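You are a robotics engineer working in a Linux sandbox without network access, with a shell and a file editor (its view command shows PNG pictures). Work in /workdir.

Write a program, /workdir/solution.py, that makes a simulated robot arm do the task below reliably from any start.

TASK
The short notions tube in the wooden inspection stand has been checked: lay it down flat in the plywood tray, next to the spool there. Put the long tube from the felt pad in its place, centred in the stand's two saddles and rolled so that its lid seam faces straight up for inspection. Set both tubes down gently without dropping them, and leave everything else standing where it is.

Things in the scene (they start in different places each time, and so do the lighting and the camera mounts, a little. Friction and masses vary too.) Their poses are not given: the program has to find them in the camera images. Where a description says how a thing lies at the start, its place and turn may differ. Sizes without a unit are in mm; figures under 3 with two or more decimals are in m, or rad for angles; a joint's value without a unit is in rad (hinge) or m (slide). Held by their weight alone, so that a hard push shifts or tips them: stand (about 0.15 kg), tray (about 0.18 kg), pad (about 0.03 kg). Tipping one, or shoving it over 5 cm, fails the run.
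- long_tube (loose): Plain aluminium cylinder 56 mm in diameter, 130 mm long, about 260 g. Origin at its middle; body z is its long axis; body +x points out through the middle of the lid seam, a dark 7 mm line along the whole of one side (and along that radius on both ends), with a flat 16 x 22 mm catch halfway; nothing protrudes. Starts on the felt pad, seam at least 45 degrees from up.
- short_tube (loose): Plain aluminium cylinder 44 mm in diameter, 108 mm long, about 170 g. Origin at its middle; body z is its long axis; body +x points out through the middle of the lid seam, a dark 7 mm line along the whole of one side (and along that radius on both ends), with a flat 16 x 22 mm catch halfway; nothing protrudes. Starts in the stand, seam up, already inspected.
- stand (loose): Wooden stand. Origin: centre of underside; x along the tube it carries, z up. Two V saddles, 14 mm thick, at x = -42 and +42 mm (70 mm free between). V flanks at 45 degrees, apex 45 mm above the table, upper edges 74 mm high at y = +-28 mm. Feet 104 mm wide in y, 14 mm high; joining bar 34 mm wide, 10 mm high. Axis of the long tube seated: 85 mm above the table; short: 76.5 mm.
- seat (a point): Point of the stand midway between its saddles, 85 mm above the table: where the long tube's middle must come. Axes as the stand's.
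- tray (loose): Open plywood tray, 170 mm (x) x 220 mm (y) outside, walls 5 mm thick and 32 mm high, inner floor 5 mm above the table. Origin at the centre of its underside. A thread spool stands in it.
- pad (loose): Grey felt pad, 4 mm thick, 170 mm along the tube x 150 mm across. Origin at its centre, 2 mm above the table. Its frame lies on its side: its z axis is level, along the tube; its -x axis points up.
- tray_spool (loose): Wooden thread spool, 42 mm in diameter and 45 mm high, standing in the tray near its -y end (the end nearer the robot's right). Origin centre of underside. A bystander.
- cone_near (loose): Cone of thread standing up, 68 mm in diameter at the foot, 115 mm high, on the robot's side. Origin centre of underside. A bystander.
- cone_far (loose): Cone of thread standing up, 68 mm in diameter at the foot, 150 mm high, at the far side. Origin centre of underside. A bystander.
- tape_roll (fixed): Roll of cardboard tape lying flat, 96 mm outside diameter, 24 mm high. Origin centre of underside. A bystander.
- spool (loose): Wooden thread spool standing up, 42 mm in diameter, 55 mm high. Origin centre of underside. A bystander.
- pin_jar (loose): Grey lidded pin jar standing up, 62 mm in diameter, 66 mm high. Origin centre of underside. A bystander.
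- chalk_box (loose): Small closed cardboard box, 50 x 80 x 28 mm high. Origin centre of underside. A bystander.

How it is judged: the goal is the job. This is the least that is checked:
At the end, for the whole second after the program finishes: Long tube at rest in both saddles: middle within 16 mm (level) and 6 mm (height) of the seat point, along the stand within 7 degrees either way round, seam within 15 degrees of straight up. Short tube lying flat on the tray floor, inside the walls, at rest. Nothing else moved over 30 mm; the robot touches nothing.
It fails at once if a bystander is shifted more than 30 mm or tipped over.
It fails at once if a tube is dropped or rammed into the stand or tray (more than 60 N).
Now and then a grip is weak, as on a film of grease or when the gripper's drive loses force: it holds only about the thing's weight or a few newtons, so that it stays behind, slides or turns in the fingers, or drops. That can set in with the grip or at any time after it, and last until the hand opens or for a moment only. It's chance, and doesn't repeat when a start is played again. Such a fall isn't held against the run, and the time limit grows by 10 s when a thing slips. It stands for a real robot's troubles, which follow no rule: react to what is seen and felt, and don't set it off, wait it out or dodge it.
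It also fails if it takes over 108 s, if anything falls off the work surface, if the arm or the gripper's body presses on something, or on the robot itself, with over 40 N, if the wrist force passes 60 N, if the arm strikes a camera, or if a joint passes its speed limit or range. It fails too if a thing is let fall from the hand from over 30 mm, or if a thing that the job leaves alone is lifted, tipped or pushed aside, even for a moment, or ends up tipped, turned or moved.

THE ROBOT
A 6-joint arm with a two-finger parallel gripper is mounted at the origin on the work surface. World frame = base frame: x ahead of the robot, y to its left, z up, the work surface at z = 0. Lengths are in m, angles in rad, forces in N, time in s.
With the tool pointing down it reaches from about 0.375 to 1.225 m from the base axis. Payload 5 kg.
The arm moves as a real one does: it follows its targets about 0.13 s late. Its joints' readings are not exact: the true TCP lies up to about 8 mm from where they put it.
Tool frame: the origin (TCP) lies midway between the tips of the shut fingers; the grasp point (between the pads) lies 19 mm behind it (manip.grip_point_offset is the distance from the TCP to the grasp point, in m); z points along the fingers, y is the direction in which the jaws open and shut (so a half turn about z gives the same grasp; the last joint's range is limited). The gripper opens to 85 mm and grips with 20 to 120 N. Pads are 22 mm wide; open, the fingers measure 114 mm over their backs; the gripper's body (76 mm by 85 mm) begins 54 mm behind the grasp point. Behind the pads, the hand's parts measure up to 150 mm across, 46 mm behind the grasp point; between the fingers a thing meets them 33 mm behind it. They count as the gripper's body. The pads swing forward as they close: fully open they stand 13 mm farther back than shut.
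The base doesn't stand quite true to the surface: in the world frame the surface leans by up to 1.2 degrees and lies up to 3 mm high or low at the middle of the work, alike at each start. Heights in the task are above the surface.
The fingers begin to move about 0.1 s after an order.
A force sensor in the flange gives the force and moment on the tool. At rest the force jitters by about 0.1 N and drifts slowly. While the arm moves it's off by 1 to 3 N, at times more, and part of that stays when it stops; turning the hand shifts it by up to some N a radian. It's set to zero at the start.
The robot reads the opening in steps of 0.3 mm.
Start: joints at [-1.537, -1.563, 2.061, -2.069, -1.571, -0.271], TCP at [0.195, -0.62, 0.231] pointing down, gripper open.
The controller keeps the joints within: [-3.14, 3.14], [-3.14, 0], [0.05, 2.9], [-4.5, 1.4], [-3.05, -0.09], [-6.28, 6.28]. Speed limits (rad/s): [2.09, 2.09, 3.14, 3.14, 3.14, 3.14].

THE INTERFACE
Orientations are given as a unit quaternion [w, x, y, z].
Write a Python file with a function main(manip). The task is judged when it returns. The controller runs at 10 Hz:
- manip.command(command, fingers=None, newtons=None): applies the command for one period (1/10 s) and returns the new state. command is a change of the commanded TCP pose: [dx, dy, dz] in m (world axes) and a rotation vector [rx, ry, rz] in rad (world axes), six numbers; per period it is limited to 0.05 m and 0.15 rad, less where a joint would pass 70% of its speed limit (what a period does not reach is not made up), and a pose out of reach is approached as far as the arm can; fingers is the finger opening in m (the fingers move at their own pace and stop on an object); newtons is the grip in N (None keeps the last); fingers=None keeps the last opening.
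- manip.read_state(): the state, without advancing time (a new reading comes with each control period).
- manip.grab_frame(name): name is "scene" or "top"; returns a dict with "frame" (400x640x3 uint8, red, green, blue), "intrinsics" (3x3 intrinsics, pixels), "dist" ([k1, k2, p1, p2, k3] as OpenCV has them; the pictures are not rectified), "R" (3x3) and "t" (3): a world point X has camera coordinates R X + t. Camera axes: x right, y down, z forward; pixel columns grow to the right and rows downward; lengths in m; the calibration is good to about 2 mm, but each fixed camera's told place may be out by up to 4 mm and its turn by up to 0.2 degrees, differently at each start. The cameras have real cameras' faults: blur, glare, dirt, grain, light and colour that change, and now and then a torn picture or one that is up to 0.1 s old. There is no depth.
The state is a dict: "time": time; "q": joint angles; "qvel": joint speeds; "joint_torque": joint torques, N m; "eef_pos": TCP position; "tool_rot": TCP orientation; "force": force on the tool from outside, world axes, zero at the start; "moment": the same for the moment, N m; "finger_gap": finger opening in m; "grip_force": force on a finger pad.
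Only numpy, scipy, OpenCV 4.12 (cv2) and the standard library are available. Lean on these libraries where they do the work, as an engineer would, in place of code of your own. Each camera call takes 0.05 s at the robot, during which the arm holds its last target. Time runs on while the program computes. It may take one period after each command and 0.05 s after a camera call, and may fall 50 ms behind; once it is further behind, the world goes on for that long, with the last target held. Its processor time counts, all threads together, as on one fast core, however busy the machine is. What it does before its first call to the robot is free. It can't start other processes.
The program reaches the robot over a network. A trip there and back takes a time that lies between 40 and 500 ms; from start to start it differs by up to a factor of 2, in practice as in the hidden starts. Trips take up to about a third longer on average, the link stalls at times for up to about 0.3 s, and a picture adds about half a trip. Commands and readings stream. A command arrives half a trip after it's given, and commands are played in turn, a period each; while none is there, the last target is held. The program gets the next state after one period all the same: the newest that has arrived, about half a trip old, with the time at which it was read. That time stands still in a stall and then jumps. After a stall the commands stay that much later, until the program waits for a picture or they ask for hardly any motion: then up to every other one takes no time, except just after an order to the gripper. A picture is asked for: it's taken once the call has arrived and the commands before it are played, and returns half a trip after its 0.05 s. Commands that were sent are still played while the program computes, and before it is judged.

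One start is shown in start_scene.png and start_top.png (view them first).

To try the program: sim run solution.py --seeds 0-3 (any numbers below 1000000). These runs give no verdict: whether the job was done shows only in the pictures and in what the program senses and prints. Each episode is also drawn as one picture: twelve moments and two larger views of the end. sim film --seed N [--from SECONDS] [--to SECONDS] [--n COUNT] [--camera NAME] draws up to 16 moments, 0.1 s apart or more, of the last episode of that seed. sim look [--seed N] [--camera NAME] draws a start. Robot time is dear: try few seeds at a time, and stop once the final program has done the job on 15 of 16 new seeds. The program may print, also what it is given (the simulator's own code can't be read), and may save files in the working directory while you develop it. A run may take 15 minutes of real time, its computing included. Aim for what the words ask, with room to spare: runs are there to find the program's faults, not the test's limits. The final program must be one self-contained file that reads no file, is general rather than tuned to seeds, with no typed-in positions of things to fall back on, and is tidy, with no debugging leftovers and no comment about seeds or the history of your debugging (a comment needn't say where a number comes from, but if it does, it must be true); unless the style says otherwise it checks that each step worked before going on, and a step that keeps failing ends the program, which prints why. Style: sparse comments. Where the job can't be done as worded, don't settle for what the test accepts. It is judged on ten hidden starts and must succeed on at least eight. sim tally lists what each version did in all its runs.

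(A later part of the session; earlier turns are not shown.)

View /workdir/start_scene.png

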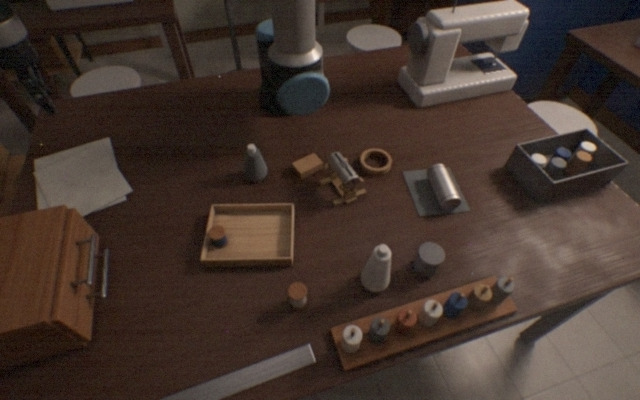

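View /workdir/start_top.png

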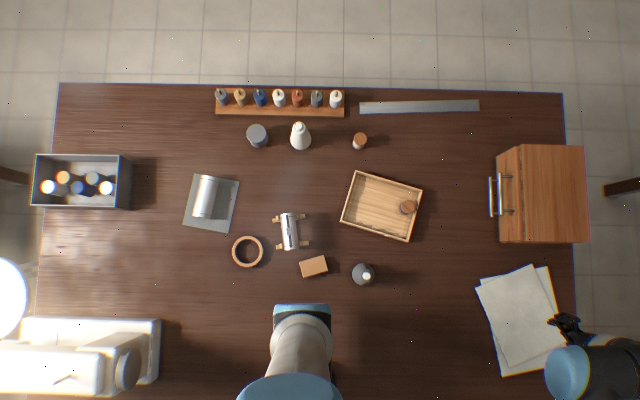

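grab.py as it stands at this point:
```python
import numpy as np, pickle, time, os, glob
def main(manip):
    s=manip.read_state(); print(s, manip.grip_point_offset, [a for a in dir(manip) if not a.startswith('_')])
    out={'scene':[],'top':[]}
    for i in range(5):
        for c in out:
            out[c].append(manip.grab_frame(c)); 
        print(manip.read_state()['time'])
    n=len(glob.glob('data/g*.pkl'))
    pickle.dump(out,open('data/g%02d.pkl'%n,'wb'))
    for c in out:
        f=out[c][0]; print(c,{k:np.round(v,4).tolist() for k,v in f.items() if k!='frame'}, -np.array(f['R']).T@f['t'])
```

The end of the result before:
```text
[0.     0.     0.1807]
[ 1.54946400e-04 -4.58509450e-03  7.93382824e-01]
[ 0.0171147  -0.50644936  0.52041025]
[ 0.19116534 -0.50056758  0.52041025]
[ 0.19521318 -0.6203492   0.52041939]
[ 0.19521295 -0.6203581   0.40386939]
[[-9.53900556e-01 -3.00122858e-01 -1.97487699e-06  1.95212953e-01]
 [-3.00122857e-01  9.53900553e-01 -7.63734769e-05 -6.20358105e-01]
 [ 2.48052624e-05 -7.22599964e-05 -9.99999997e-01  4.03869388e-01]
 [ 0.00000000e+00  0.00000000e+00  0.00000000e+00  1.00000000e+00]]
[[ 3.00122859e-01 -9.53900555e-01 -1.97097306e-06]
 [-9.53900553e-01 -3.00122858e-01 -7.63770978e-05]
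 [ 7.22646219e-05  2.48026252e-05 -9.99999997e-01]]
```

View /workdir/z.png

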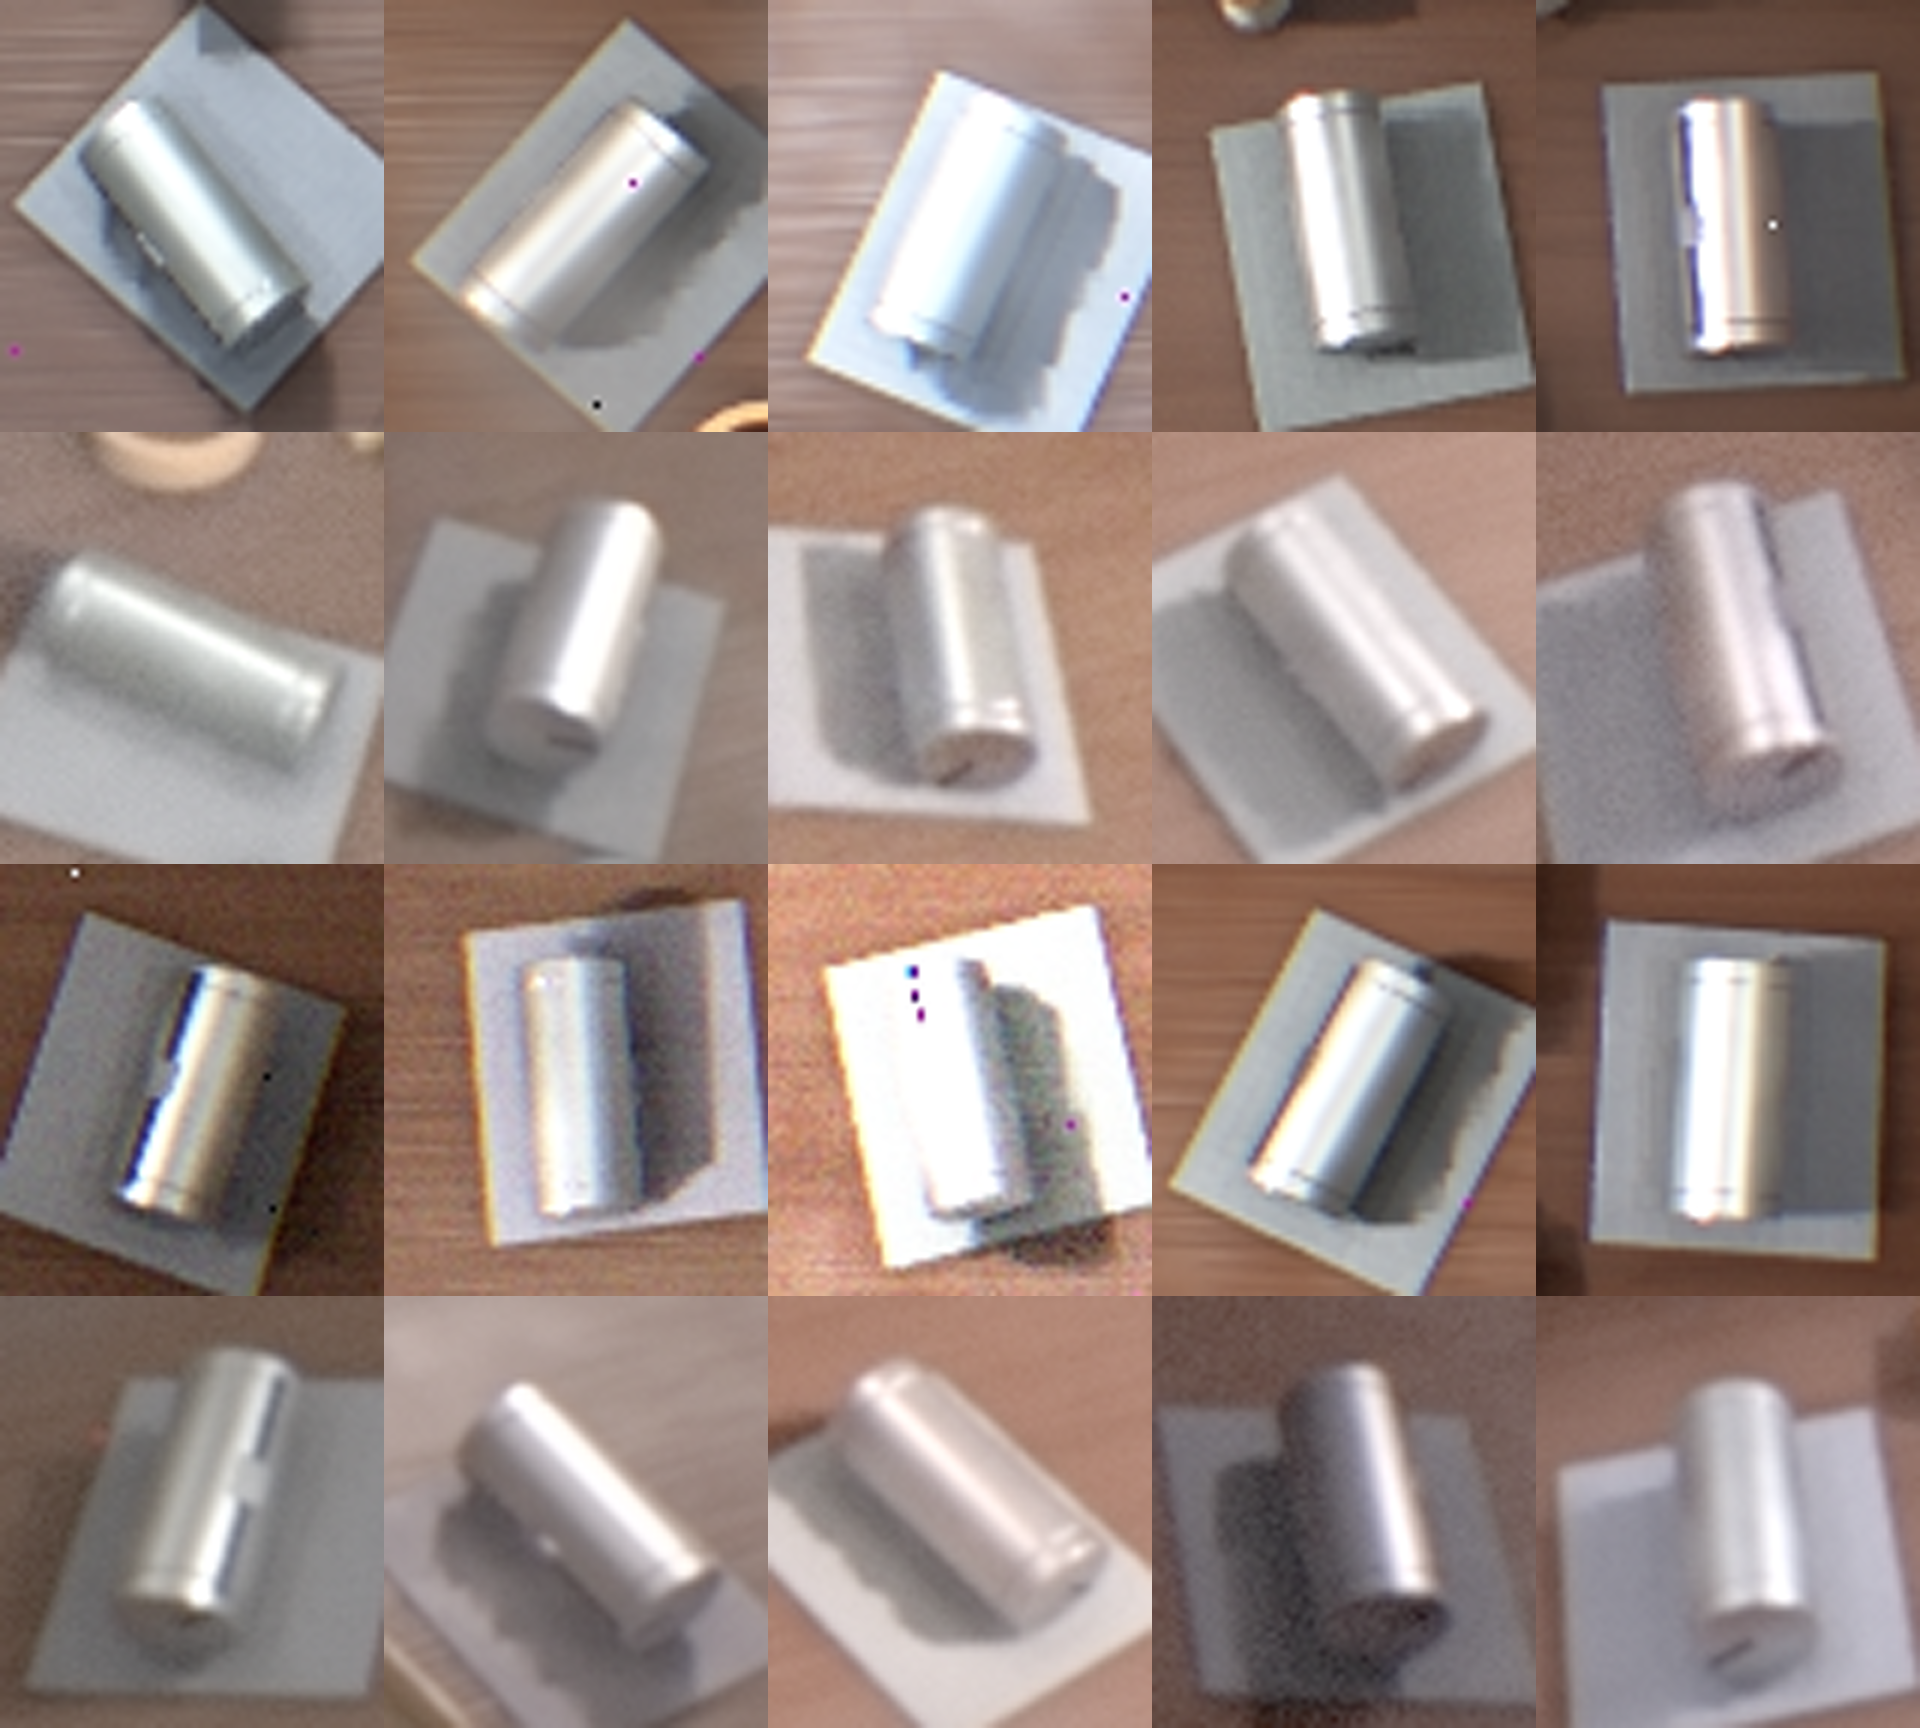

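```bash
cd /workdir; sed -e 's/^pads=.*/pads=[(165,485),(445,360),(800,445),(120,340),(538,470),(485,320),(780,345),(442,325),(540,390),(165,380)]/; s/0.032/0.05/' z.py > z2.py; python3 z2.py
```

View /workdir/z.png

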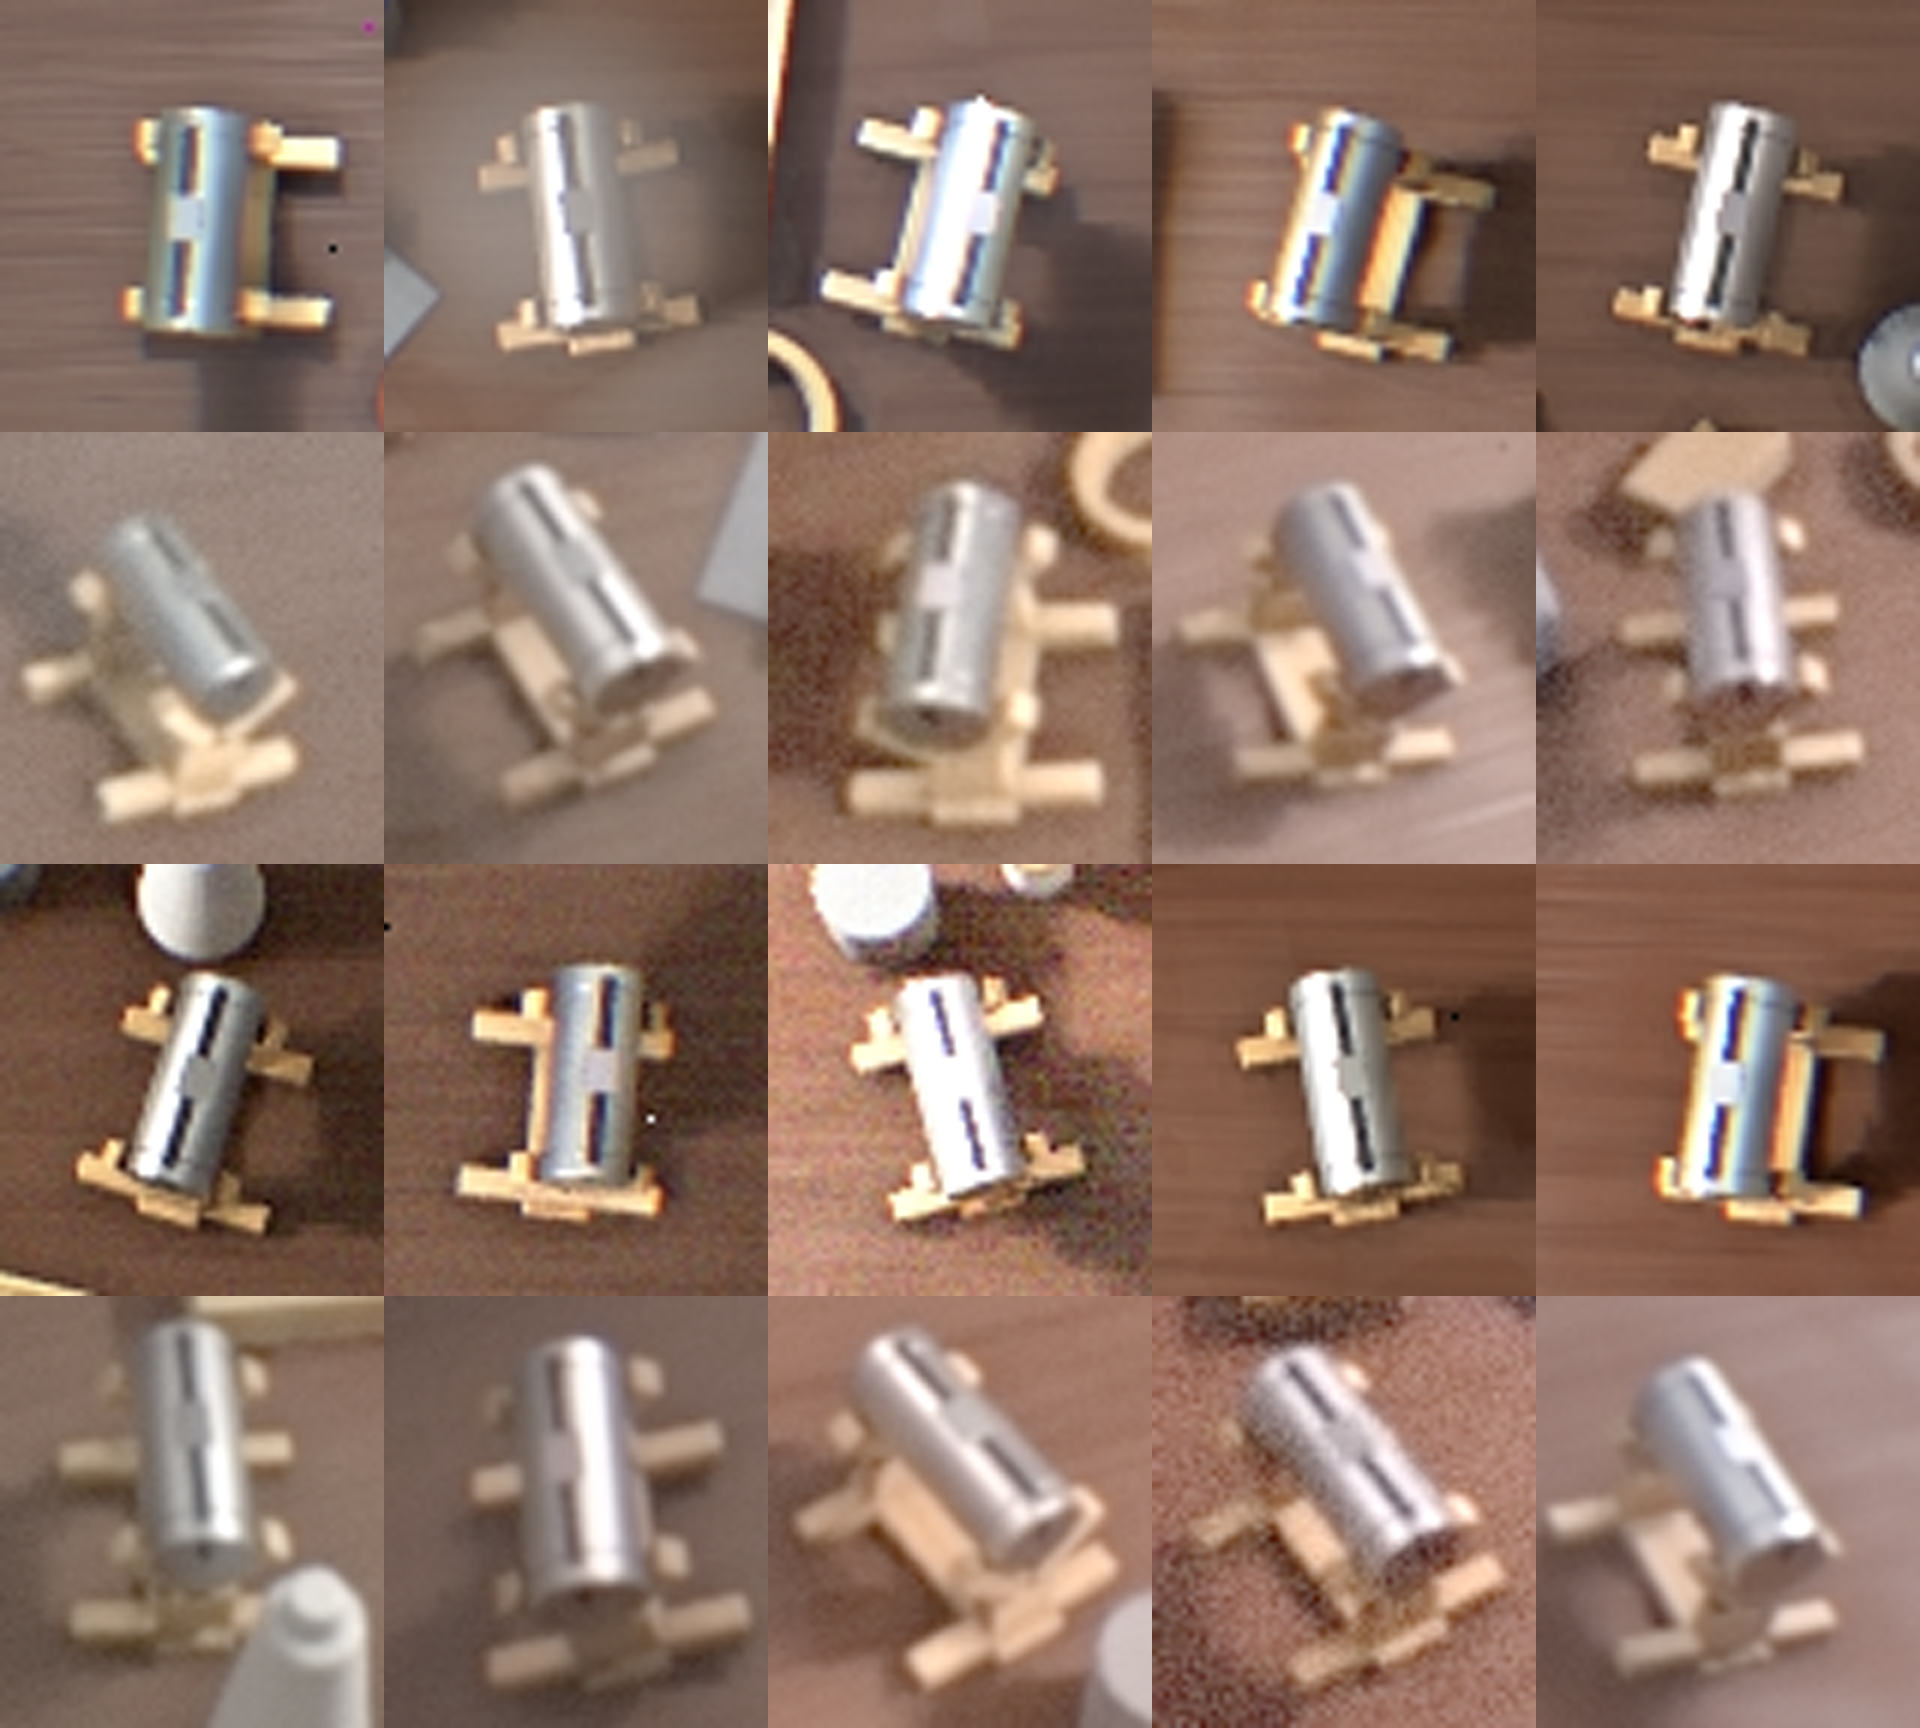

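```bash
cd /workdir; cat > p1_vision.py <<'E'
"""Swap the tube in the inspection stand and roll the new one seam up.

All poses are in the table frame (the world frame, levelled to the work surface) unless named world.
"""
from collections import namedtuple
from itertools import product

import cv2
import numpy as np
from scipy.ndimage import gaussian_filter1d
from scipy.optimize import least_squares
from scipy.spatial.transform import Rotation

cv2.setNumThreads(1)

Tube = namedtuple("Tube", "name radius length seat_height weight")
LONG = Tube("long tube", 0.028, 0.130, 0.085, 2.55)
SHORT = Tube("short tube", 0.022, 0.108, 0.0765, 1.67)
PAD_TOP, TRAY_FLOOR, TRAY_RIM = 0.004, 0.005, 0.032
TRAY_HALF, PAD_HALF = (0.085, 0.110), (0.085, 0.075)
UP = np.array([0.0, 0.0, 1.0])
rad = np.radians


class Failure(Exception):
    pass


def wrap(angle, period=2 * np.pi):
    return (angle + period / 2) % period - period / 2


def unit(v):
    return v / np.linalg.norm(v, axis=-1, keepdims=True)


def turn(axis, angle):
    return Rotation.from_euler(axis, angle).as_matrix()


def heading(pose):
    """Axes of poses [x, y, z, yaw]; x runs along a tube or the stand."""
    return turn("z", np.asarray(pose)[..., 3])


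def to_local(points, pose):
    return (points - pose[:3]) @ heading(pose)


# ---------------------------------------------------------------- shapes

def line(a, b, step=0.006):
    a, b = np.array(a, float), np.array(b, float)
    n = max(2, round(np.linalg.norm(b - a) / step))
    points = a + (np.arange(n)[:, None] + 0.5) / n * (b - a)
    return np.hstack([points, np.tile(unit(b - a), (n, 1))])


def loop(corners):
    return np.vstack([line(a, b) for a, b in zip(corners, corners[1:] + corners[:1])])


def rectangle(hx, hy, z, x=0.0):
    return loop([(x - hx, -hy, z), (x + hx, -hy, z), (x + hx, hy, z), (x - hx, hy, z)])


def circle(radius, z):
    a = np.linspace(0, 2 * np.pi, round(radius * 1200), endpoint=False)
    c, s, zero = np.cos(a), np.sin(a), 0 * a
    return np.stack([radius * c, radius * s, zero + z, -s, c, zero], 1)


def tube_edges(tube, eye, z=0.0, seam_up=False):
    """Edges (point, tangent) of a tube along x, seen from `eye` in the tube's frame."""
    r, h = tube.radius, tube.length / 2
    facing = unit((eye - z * UP) * [0, 1, 1])
    side = r * np.cross([1, 0, 0], facing)
    edges = [line(s * side - [h, 0, 0], s * side + [h, 0, 0]) for s in (-1, 1)]
    for end in (-1, 1):
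        rim = circle(r, end * h)[:, [2, 0, 1, 5, 3, 4]]
        edges += [rim[(rim[:, :3] @ facing > 0) | (end * eye[0] > h + 0.2 * abs(eye[2]))]] * 2
        if seam_up:
            edges += [line((end * 0.012, y, r), (end * (h - 0.008), y, r)) for y in (-0.0038, 0.0038)]
    return np.vstack(edges) + [0, 0, z, 0, 0, 0]


def stand_edges(eye, tube):
    edges = []
    for x, s in product((-0.042, 0.042), (-1, 1)):
        for dx in (-0.008, 0.008):
            z = 0.014 if dx * (eye[0] - x) < 0 else 0.005
            edges.append(line((x + dx, s * 0.022, z), (x + dx, s * 0.052, z), 0.004))
            edges.append(line((x + dx * 0.875, s * 0.026, 0.072), (x + dx * 0.875, s * 0.034, 0.068), 0.004))
        z = 0.014 if s * eye[1] < 0.052 else 0.005
        edges.append(line((x - 0.008, s * 0.052, z), (x + 0.008, s * 0.052, z), 0.003))
    edges += [line((-0.034, y, 0.008), (0.034, y, 0.008)) for y in (-0.017, 0.017)]
    edges = np.vstack(edges)
    if tube is None:
        return edges
    rays = edges[:, None, :3] + np.arange(0, 0.15, 0.004)[:, None] * unit(eye)
    hidden = (abs(rays[..., 0]) < tube.length / 2) & (np.hypot(rays[..., 1], rays[..., 2] - tube.seat_height) < tube.radius)
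    return edges[~hidden.any(1)]


def upright_edges(eye, foot, top, height):
    facing = unit(eye * [1, 1, 0])
    lean = (foot - top) / height * eye[2] / np.hypot(*eye[:2])
    base = circle(foot, 0)
    edges = [circle(top, height), base[base[:, :3] @ facing > -lean * foot]]
    if lean < 1:
        for s in (-1, 1):
            out = -lean * facing + s * np.sqrt(1 - lean ** 2) * np.cross(UP, facing)
            edges.append(line(foot * out, top * out + height * UP))
    return np.vstack(edges)


# layers: level outlines for the coarse search; edges(eye): outline for the fine fit;
# level: height that stereo measures; half: half sizes of the footprint (one number if round).
Shape = namedtuple("Shape", "layers edges level half height")


def flat_shape(outline, half, height):
    return Shape([outline], lambda eye: outline, height, half, height)


def upright_shape(foot, top, height, floor=0.0):
    shift = [0, 0, floor, 0, 0, 0]
    layers = [circle(top, height) + shift] + ([circle(foot, 0)] if top < foot else [])
    return Shape(layers, lambda eye: upright_edges(eye, foot, top, height) + shift, None, (foot,), height + floor)


SHAPES = {
    "tray": flat_shape(np.vstack([rectangle(0.0855, 0.1105, TRAY_RIM), rectangle(0.0795, 0.1045, TRAY_RIM)]),
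                       TRAY_HALF, TRAY_RIM),
    "pad": flat_shape(rectangle(*PAD_HALF, 0.003), PAD_HALF, 0.003),
    "stand": Shape([tube_edges(SHORT, UP, SHORT.seat_height)[:36], rectangle(0.046, 0.0038, 0.0985),
                    np.vstack([rectangle(0.008, 0.052, 0.014, x) for x in (-0.042, 0.042)])],
                   lambda eye: np.vstack([stand_edges(eye, SHORT), tube_edges(SHORT, eye, SHORT.seat_height, True)]),
                   None, (0.057, 0.052), 0.074),
    "tape_roll": flat_shape(np.vstack([circle(0.048, 0.024), circle(0.038, 0.024)]), (0.048,), 0.024),
    "chalk_box": flat_shape(rectangle(0.025, 0.040, 0.028), (0.025, 0.040), 0.028),
    "pin_jar": upright_shape(0.031, 0.031, 0.066),
    "cone_far": upright_shape(0.034, 0.012, 0.150),
    "cone_near": upright_shape(0.034, 0.012, 0.115),
    "tray_spool": upright_shape(0.021, 0.021, 0.045, TRAY_FLOOR),
    "spool": upright_shape(0.021, 0.021, 0.055),
}


def outside(points, pose, half):
    """Level distance from the footprint, negative inside."""
    local = to_local(points, pose)[..., :2]
    if len(half) == 1:
        return np.linalg.norm(local, axis=-1) - half[0]
    d = abs(local) - half
    return np.linalg.norm(np.maximum(d, 0), axis=-1) + np.minimum(d.max(-1), 0)


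# ---------------------------------------------------------------- pictures

CELL = 0.004
GRID_X, GRID_Y = np.arange(0.14, 0.94, CELL), np.arange(-0.66, 0.66, CELL)
GRID = np.dstack([*np.meshgrid(GRID_X, GRID_Y), np.zeros((len(GRID_Y), len(GRID_X)))])


def edge_field(image, floor, power):
    """Colour edges as (cos, sin) of twice their normal's angle, with strong ones compressed."""
    gx, gy = (cv2.Sobel(image, cv2.CV_32F, *d, scale=0.125) for d in ((1, 0), (0, 1)))
    ones = np.ones((1, 3), np.float32)
    xx, yy, xy = (cv2.transform(m, ones) for m in (gx * gx, gy * gy, gx * gy))
    knee = floor * np.median((xx + yy)[::7, ::7]) + 1e-5
    scale = (xx + yy + knee) ** -power * knee ** (power - 1)
    return cv2.merge([(xx - yy) * scale, 2 * xy * scale]).astype(np.float32)


def sample(image, uv):
    uv = np.ascontiguousarray(uv, np.float32)
    values = cv2.remap(image, uv.reshape(-1, *uv.shape[-2:]), None, cv2.INTER_LINEAR)
    return values.reshape(uv.shape[:-1] + image.shape[2:])


class View:
    """A few frames of one camera, merged, undistorted and enlarged."""
    ZOOM = 1.5

    def __init__(self, frames):
        stack = np.array([f["frame"] for f in frames], np.float32)
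        stack *= (stack.mean() / stack.mean((1, 2, 3)))[:, None, None, None]
        image = stack.sum(0)
        image = (image - stack.max(0) - stack.min(0)) / (len(stack) - 2) if len(stack) > 2 else image / len(stack)
        smooth = cv2.medianBlur(image, 3)
        ring = np.array([[1, 1, 1], [1, 0, 1], [1, 1, 1]], np.uint8)
        stuck = (image > cv2.dilate(image, ring) + 25) | (image < cv2.erode(image, ring) - 25)
        image[stuck] = smooth[stuck]
        first = frames[0]
        self.K = np.diag([self.ZOOM, self.ZOOM, 1]) @ first["intrinsics"]
        size = tuple(round(n * self.ZOOM) for n in image.shape[1::-1])
        maps = cv2.initUndistortRectifyMap(np.array(first["intrinsics"]), np.array(first["dist"]), None, self.K,
                                           size, cv2.CV_32FC1)
        image = cv2.remap(image, *maps, cv2.INTER_CUBIC, borderMode=cv2.BORDER_REPLICATE)
        self.log = np.log(np.maximum(image, 0) / np.median(image[::5, ::5]) + 0.3).astype(np.float32)
        self.grey = self.log @ np.float32([0.25, 0.5, 0.25])
        self.field = edge_field(cv2.GaussianBlur(self.log, (0, 0), 0.8), 12, 0.7)
        self.R = np.array(first["R"])
        self.eye = -self.R.T @ first["t"]
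        self.plans = {}

    def reframe(self, axes, origin, shift):
        self.R, self.eye = self.R @ axes, (self.eye + shift - origin) @ axes
        self.plans = {}

    def pixels(self, points):
        p = (points - self.eye) @ (self.K @ self.R).T
        return p[..., :2] / p[..., 2:]

    def plan(self, z):
        """Edge field of the level plane at height z, on the search grid."""
        if z not in self.plans:
            image = sample(cv2.GaussianBlur(self.log, (0, 0), 1.0), self.pixels(GRID + z * UP))
            self.plans[z] = cv2.split(edge_field(image, 12, 1.0))
        return self.plans[z]

    def match(self, edges, origins, axes):
        """Mean edge strength along a model's edges, for many placements of it."""
        project = self.K @ self.R
        spin = (project @ axes).transpose(0, 2, 1).astype(np.float32)
        edges = edges.astype(np.float32)
        p = edges[:, :3] @ spin + ((origins - self.eye) @ project.T).astype(np.float32)[:, None]
        t = edges[:, 3:] @ spin
        uv = p[..., :2] / p[..., 2:]
        du, dv = t[..., 0] - uv[..., 0] * t[..., 2], t[..., 1] - uv[..., 1] * t[..., 2]
        field = sample(self.field, uv)
        strength = (field[..., 0] * (dv * dv - du * du) - 2 * field[..., 1] * du * dv) / (du * du + dv * dv + 1e-6)
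        return np.maximum(strength, -0.2).mean(1)


def climb(score, start, steps, rounds=4):
    """Maximise a batched score on ever finer grids around the best point so far."""
    moves = np.array(list(product(*[(0, -s, s) if s else (0,) for s in steps])))
    best = np.array(start, float)
    for _ in range(rounds):
        for _ in range(3):
            scores = score(best + moves)
            best = best + moves[scores.argmax()]
            if scores.argmax() == 0:
                break
        moves = moves / 2
    return best, scores.max()


def refine(views, edges, pose, steps, rounds=4):
    outlines = [edges(to_local(v.eye, pose)) for v in views]

    def score(poses):
        axes = heading(poses)
        return sum(v.match(e, poses[:, :3], axes) for v, e in zip(views, outlines)) / len(views)

    return climb(score, pose, steps, rounds)


def candidates(views, layers, allowed, turns, count):
    """Best placements of level outlines within the allowed grid cells."""
    half = int(max(np.hypot(*layer[:, :2].T).max() for layer in layers) / CELL) + 2
    x, y, w, h = cv2.boundingRect(allowed.astype(np.uint8))
    window = np.s_[max(y - half, 0):y + h + half, max(x - half, 0):x + w + half]
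    fields = [[sum(v.plan(layer[0, 2])[c][window] for v in views) for c in (0, 1)] for layer in layers]
    yaws = np.arange(turns) * np.pi / turns - np.pi / 2
    scores = np.zeros((turns,) + allowed[window].shape, np.float32)
    for score, yaw in zip(scores, yaws):
        for layer, field in zip(layers, fields):
            cells = np.round((layer[:, :3] @ turn("z", yaw).T)[:, :2] / CELL).astype(int) + half
            double = 2 * (np.arctan2(layer[:, 4], layer[:, 3]) + yaw)
            for channel, weights in zip(field, (-np.cos(double), -np.sin(double))):
                kernel = np.zeros((2 * half + 1,) * 2, np.float32)
                np.add.at(kernel, (cells[:, 1], cells[:, 0]), weights)
                score += cv2.filter2D(channel, -1, kernel, borderType=cv2.BORDER_CONSTANT)
    best = np.where(allowed[window], scores.max(0), -1e9).astype(np.float32)
    rows, cols = np.nonzero((best == cv2.dilate(best, np.ones((7, 7)))) & allowed[window])
    order = np.argsort(-best[rows, cols])[:count]
    return [np.array([*GRID[window][r, c], yaws[scores[:, r, c].argmax()]]) for r, c in zip(rows[order], cols[order])]


def find_things(views):
    """Pose of each shape as fitted in each camera alone."""
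    free = np.ones(GRID.shape[:2], bool)
    fits = {}
    for name, shape in SHAPES.items():
        allowed = free
        if name == "tray_spool":
            allowed = outside(GRID, fits["tray"][0], TRAY_HALF) < -0.018
        boxy = len(shape.half) == 2
        turns = 1 if not boxy else 12 if name == "chalk_box" else 24
        options = []
        for pose in candidates(views[:1] if name == "stand" else views, shape.layers, allowed, turns, 5):
            steps = (0.003, 0.003, 0, 0.04 * boxy)
            first, score = refine(views[:1], shape.edges, pose, steps, 2)
            second, score2 = refine(views[1:], shape.edges, first, (0.004, 0.004, 0, 0), 2)
            options.append((np.sqrt(max(score, 0) * max(score2, 0)), first, second))
        score, *poses = max(options, key=lambda o: o[0])
        print(name, np.round(sorted(o[0] for o in options)[::-1], 2))  # DEV
        fits[name] = [refine([v], shape.edges, p, (0.001, 0.001, 0, 0.01 * boxy), 3)[0] for v, p in zip(views, poses)]
        free = free & (outside(GRID, fits[name][0], shape.half) > 0.015)
    return fits


def level_table(views, fits):
    """Surface plane and camera shifts that make both cameras agree on the things."""
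    places = np.array([f[0][:3] for f in fits.values()])
    middle = places.mean(0)
    gaps = np.array([f[0][:2] - f[1][:2] for f in fits.values()])
    slopes = [(v.eye - places)[:, :2] / (v.eye[2] - 0.04) for v in views]
    trust = np.array([3 if n in ("tray", "pad", "stand") else 1 for n in fits])[:, None]

    def residuals(p):
        height = p[0] + (places - middle)[:, :2] @ p[1:3]
        error = gaps + (slopes[0] - slopes[1]) * height[:, None] + p[3:5]
        return np.r_[(trust * error / 0.003).ravel(), p / [0.003, 0.015, 0.015, 0.004, 0.004]]

    p = least_squares(residuals, np.zeros(5), loss="soft_l1", x_scale=0.01).x
    print('level', np.round(p * 1000, 1), np.round(residuals(p), 1))  # DEV
    axes = Rotation.from_rotvec([p[2], -p[1], 0]).as_matrix()
    origin = middle + p[0] * UP - axes @ middle
    return axes, origin, [np.array([*p[3:5], 0]) * s for s in (0.5, -0.5)]
E
cat > t1.py <<'E'
import pickle,glob,time,sys
from p1_vision import *
ims=[]
for p in sorted(glob.glob('data/g*.pkl'))[:10]:
    d=pickle.load(open(p,'rb')); t=time.process_time()
    views=[View(d[c][:3]) for c in ('top','scene')]; t1=time.process_time()
    fits=find_things(views); t2=time.process_time(); level_table(views,fits); print(p,t1-t,t2-t1)
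    row=[]
    for k,v in enumerate(views):
        im=(np.exp(v.log)-.3); im=((im/np.percentile(im,99)).clip(0,1)**.7*255).astype(np.uint8)[...,::-1]; im=cv2.resize(im,None,fx=2,fy=2)
        for n,f in fits.items():
            e=SHAPES[n].edges(to_local(v.eye,f[k])); uv=v.pixels(e[:,:3]@heading(f[k]).T+f[k][:3])*2+.5
            for u in uv: cv2.circle(im,tuple(np.round(u).astype(int)),1,(0,255,0),-1)
            cv2.putText(im,n,tuple(uv.max(0).astype(int)),0,.5,(255,255,0))
        row.append(im[330:930,450:1450])
    ims.append(np.hstack(row))
for i in range(0,10,3): cv2.imwrite('o%d.png'%(i//3),np.vstack(ims[i:i+3]))
E
OMP_NUM_THREADS=1 python3 t1.py
```

View /workdir/o0.png

```text
tray [1.91 1.03 0.85 0.58 0.58]
pad [1.82 0.98 0.95 0.81 0.68]
stand [0.9  0.5  0.41 0.37 0.37]
tape_roll [2.1  0.71 0.64 0.64 0.52]
chalk_box [2.12 0.89 0.84 0.79 0.62]
pin_jar [1.5  0.93 0.87 0.76 0.69]
cone_far [1.58 1.27 0.66 0.61 0.48]
cone_near [1.53 0.69 0.67 0.63 0.63]
tray_spool [1.04 1.   0.7  0.46 0.37]
spool [1.72 1.55 1.38 1.2  0.66]
level [-2.  15.5  0.1  2.4 -2.9] [ -0.6  -2.1   0.9   2.4  -1.7 -10.5   0.5   0.7  -0.4   0.6   0.4   1.
   1.8   0.2   2.8  -0.3  -3.3   2.4   0.6   1.1  -0.7   1.    0.    0.6
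  -0.7]
data/g00.pkl 0.135775682 1.1101180350000002
tray [1.65 0.93 0.87 0.8  0.57]
pad [1.27 1.08 0.8  0.63 0.55]
stand [0.46 0.43 0.35 0.3  0.24]
tape_roll [2.52 0.74 0.65 0.56 0.46]
chalk_box [2.39 1.36 1.25 0.83 0.63]
pin_jar [1.52 1.15 1.05 0.77 0.66]
cone_far [1.23 0.94 0.91 0.36 0.21]
cone_near [1.27 1.11 0.98 0.46 0.25]
tray_spool [1.09 0.78 0.75 0.64 0.44]
spool [1.7  1.39 0.93 0.78 0.65]
level [ 6.3 -8.  11.1 -3.8 -1. ] [ 0.2  2.5  0.3 -0.2 -6.2 -0.3 -0.8  0.3 -1.   0.   0.4 -0.2  1.4 -0.5
  1.5 -0.7  0.4  0.6  4.5 -1.4  2.1 -0.5  0.7 -1.  -0.3]
data/g01.pkl 0.10955024200000008 1.2068959149999998
tray [1.76 1.03 0.94 0.52 0.52]
pad [1.71 1.14 0.94 0.83 0.79]
stand [1.3  0.5  0.35 0.33 0.22]
tape_roll [2.23 0.71 0.64 0.56 0.5 ]
chalk_box [2.24 1.23 1.11 1.07 0.89]
pin_jar [1.79 0.87 0.71 0.61 0.52]
cone_far [1.48 0.55 0.35 0.32 0.28]
cone_near [1.09 0.85 0.77 0.58 0.2 ]
tray_spool [1.06 0.73 0.72 0.66 0.61]
spool [1.38 1.34 1.1  0.87 0.77]
level [ 0.6 17.6 10.9 -0.2 -1.2] [-1.8  0.  -0.4  0.3  0.2  0.8  0.3  0.6  0.1 -0.  -0.5 -0.2  2.1 -1.4
  4.  -1.8  0.2 -0.2  3.7 -2.4  0.2  1.2  0.7 -0.1 -0.3]
data/g02.pkl 0.10083493900000029 1.148069591
tray [1.72 0.94 0.91 0.86 0.74]
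pad [1.63 0.93 0.82 0.74 0.73]
stand [1.21 1.01 0.55 0.42 0.41]
tape_roll [2.27 0.62 0.62 0.56 0.38]
chalk_box [2.   1.29 1.06 1.06 0.62]
pin_jar [1.52 1.04 0.94 0.87 0.65]
cone_far [1.55 1.07 0.71 0.26 0.2 ]
cone_near [1.36 0.96 0.23 0.21 0.21]
tray_spool [0.92 0.74 0.62 0.58 0.54]
spool [1.5  1.04 0.66 0.64 0.42]
level [-0.1 30.7  0.3 -1.1  1.9] [-2.3  0.6 -0.2 -0.1  0.1  0.5  0.7 -0.4  0.3 -0.2 -0.4 -0.2  1.5 -1.4
  5.2 -1.1  0.3  0.4  1.9 -1.5 -0.   2.   0.  -0.3  0.5]
data/g03.pkl 0.07137689799999958 1.1268103629999997
tray [1.45 1.01 0.69 0.6  0.34]
pad [1.37 0.93 0.85 0.79 0.73]
stand [0.41 0.35 0.33 0.33 0.25]
tape_roll [2.03 0.54 0.49 0.48 0.45]
chalk_box [1.62 1.1  1.   0.94 0.91]
pin_jar [1.24 0.92 0.76 0.69 0.55]
cone_far [1.44 0.78 0.45 0.4  0.28]
cone_near [0.97 0.83 0.57 0.38 0.18]
tray_spool [1.26 0.68 0.4  0.39 0.36]
spool [1.37 1.23 0.77 0.65 0.59]
level [ 4.4 15.9 -1.8  3.   3.8] [-0.1 -6.6 -2.2  3.8 -6.6 -0.5  1.3  0.8  0.9  1.6  0.7  0.4  1.9 -0.2
  1.6  0.5  1.3 -0.6  3.1 -0.8  1.5  1.1 -0.1  0.7  1. ]
data/g04.pkl 0.08084843099999972 1.2044415320000006
tray [1.27 0.75 0.65 0.63 0.56]
pad [1.27 0.88 0.73 0.62 0.58]
stand [0.97 0.36 0.3  0.27 0.22]
tape_roll [1.95 0.61 0.44 0.24 0.22]
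chalk_box [1.77 1.06 0.81 0.78 0.74]
pin_jar [1.05 0.79 0.69 0.64 0.53]
cone_far [1.1  0.56 0.36 0.36 0.26]
cone_near [0.76 0.65 0.54 0.25 0.23]
tray_spool [0.77 0.77 0.76 0.42 0.39]
spool [1.23 0.96 0.77 0.5  0.5 ]
level [-0.5 19.2  3.3 -5.9  2.1] [ 0.   5.8 -0.1 -2.2 -0.2  0.9 -0.3 -0.  -0.  -0.3 -0.   0.2  0.9 -0.3
  2.6 -0.7 -1.9 -1.4  3.8 -1.4 -0.2  1.3  0.2 -1.5  0.5]
data/g05.pkl 0.07444156800000012 1.2213258799999993
tray [1.34 0.77 0.73 0.66 0.64]
pad [1.09 0.77 0.75 0.63 0.6 ]
stand [0.98 0.39 0.36 0.33 0.25]
tape_roll [1.38 0.47 0.42 0.33 0.33]
chalk_box [1.65 0.98 0.95 0.74 0.63]
pin_jar [1.12 0.67 0.56 0.55 0.48]
cone_far [0.84 0.62 0.51 0.36 0.29]
cone_near [0.94 0.66 0.46 0.4  0.33]
tray_spool [0.92 0.74 0.7  0.49 0.34]
spool [1.4  1.24 1.   0.81 0.67]
level [-0.2 18.7  5.7  0.9  1.9] [-2.2  4.3  0.1 -1.8  0.1 -0.1  0.  -0.1 -0.2 -0.4 -0.3 -0.1  3.2  1.3
  0.9  0.5  0.  -0.1  3.8 -1.5 -0.1  1.2  0.4  0.2  0.5]
data/g06.pkl 0.07353263799999965 1.2744860500000001
tray [1.34 0.79 0.64 0.62 0.4 ]
pad [1.49 0.79 0.77 0.61 0.6 ]
stand [1.08 0.43 0.4  0.35 0.32]
tape_roll [1.85 0.58 0.57 0.43 0.39]
chalk_box [1.81 1.01 0.93 0.9  0.87]
pin_jar [1.19 0.75 0.74 0.54 0.39]
cone_far [1.13 0.95 0.43 0.28 0.23]
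cone_near [1.08 0.52 0.48 0.47 0.39]
tray_spool [0.74 0.49 0.43 0.31 0.22]
spool [1.05 0.94 0.91 0.83 0.57]
level [ 4.6 14.6 12.5 -3.9 -0.1] [-0.6  2.3 -0.4 -0.6  2.4  0.4 -0.5  0.  -0.2  0.1 -0.3  0.1  3.1 -1.6
  3.6 -1.2  0.3 -0.5 -3.5 -0.6  1.5  1.   0.8 -1.  -0. ]
data/g07.pkl 0.07993193999999981 1.1886408960000008
tray [1.22 0.63 0.62 0.44 0.43]
pad [0.8  0.79 0.72 0.59 0.52]
stand [0.32 0.27 0.26 0.26 0.17]
tape_roll [1.5  0.46 0.34 0.34 0.18]
chalk_box [1.47 0.84 0.79 0.54 0.54]
pin_jar [0.9  0.72 0.63 0.51 0.49]
cone_far [1.14 0.55 0.49 0.33 0.3 ]
cone_near [0.79 0.63 0.29 0.22 0.19]
tray_spool [0.69 0.63 0.62 0.29 0.21]
spool [1.22 1.22 0.8  0.45 0.43]
level [ 2.9 18.3  3.7  1.8  1.6] [ 0.2  0.4 -3.8  2.2 -1.4 -0.3  0.4 -0.7  0.3 -0.5  0.  -0.   2.7 -1.5
  1.9 -1.5  2.7  0.3  4.2 -1.5  1.   1.2  0.2  0.4  0.4]
data/g08.pkl 0.06858819699999863 1.2167535380000007
tray [2.01 1.18 1.13 1.02 0.51]
pad [1.95 0.96 0.95 0.94 0.82]
stand [1.41 0.41 0.37 0.31 0.31]
tape_roll [2.29 0.71 0.53 0.52 0.51]
chalk_box [2.43 1.36 1.34 1.27 1.23]
pin_jar [1.71 1.   0.75 0.72 0.64]
cone_far [1.19 0.8  0.65 0.53 0.33]
cone_near [1.11 0.86 0.62 0.59 0.29]
tray_spool [0.87 0.87 0.77 0.75 0.57]
spool [1.81 1.62 1.5  1.15 0.56]
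level [-1.  41.8 -6.4  0.4  1.2] [ 1.   0.2 -1.5 -0.2 -1.   0.4  0.2 -0.   0.1 -0.1 -2.4  0.1  0.3 -0.
  2.4 -0.7  1.9 -0.1  1.8 -0.8 -0.3  2.8 -0.4  0.1  0.3]
data/g09.pkl 0.08632297399999977 1.214656038000001
```

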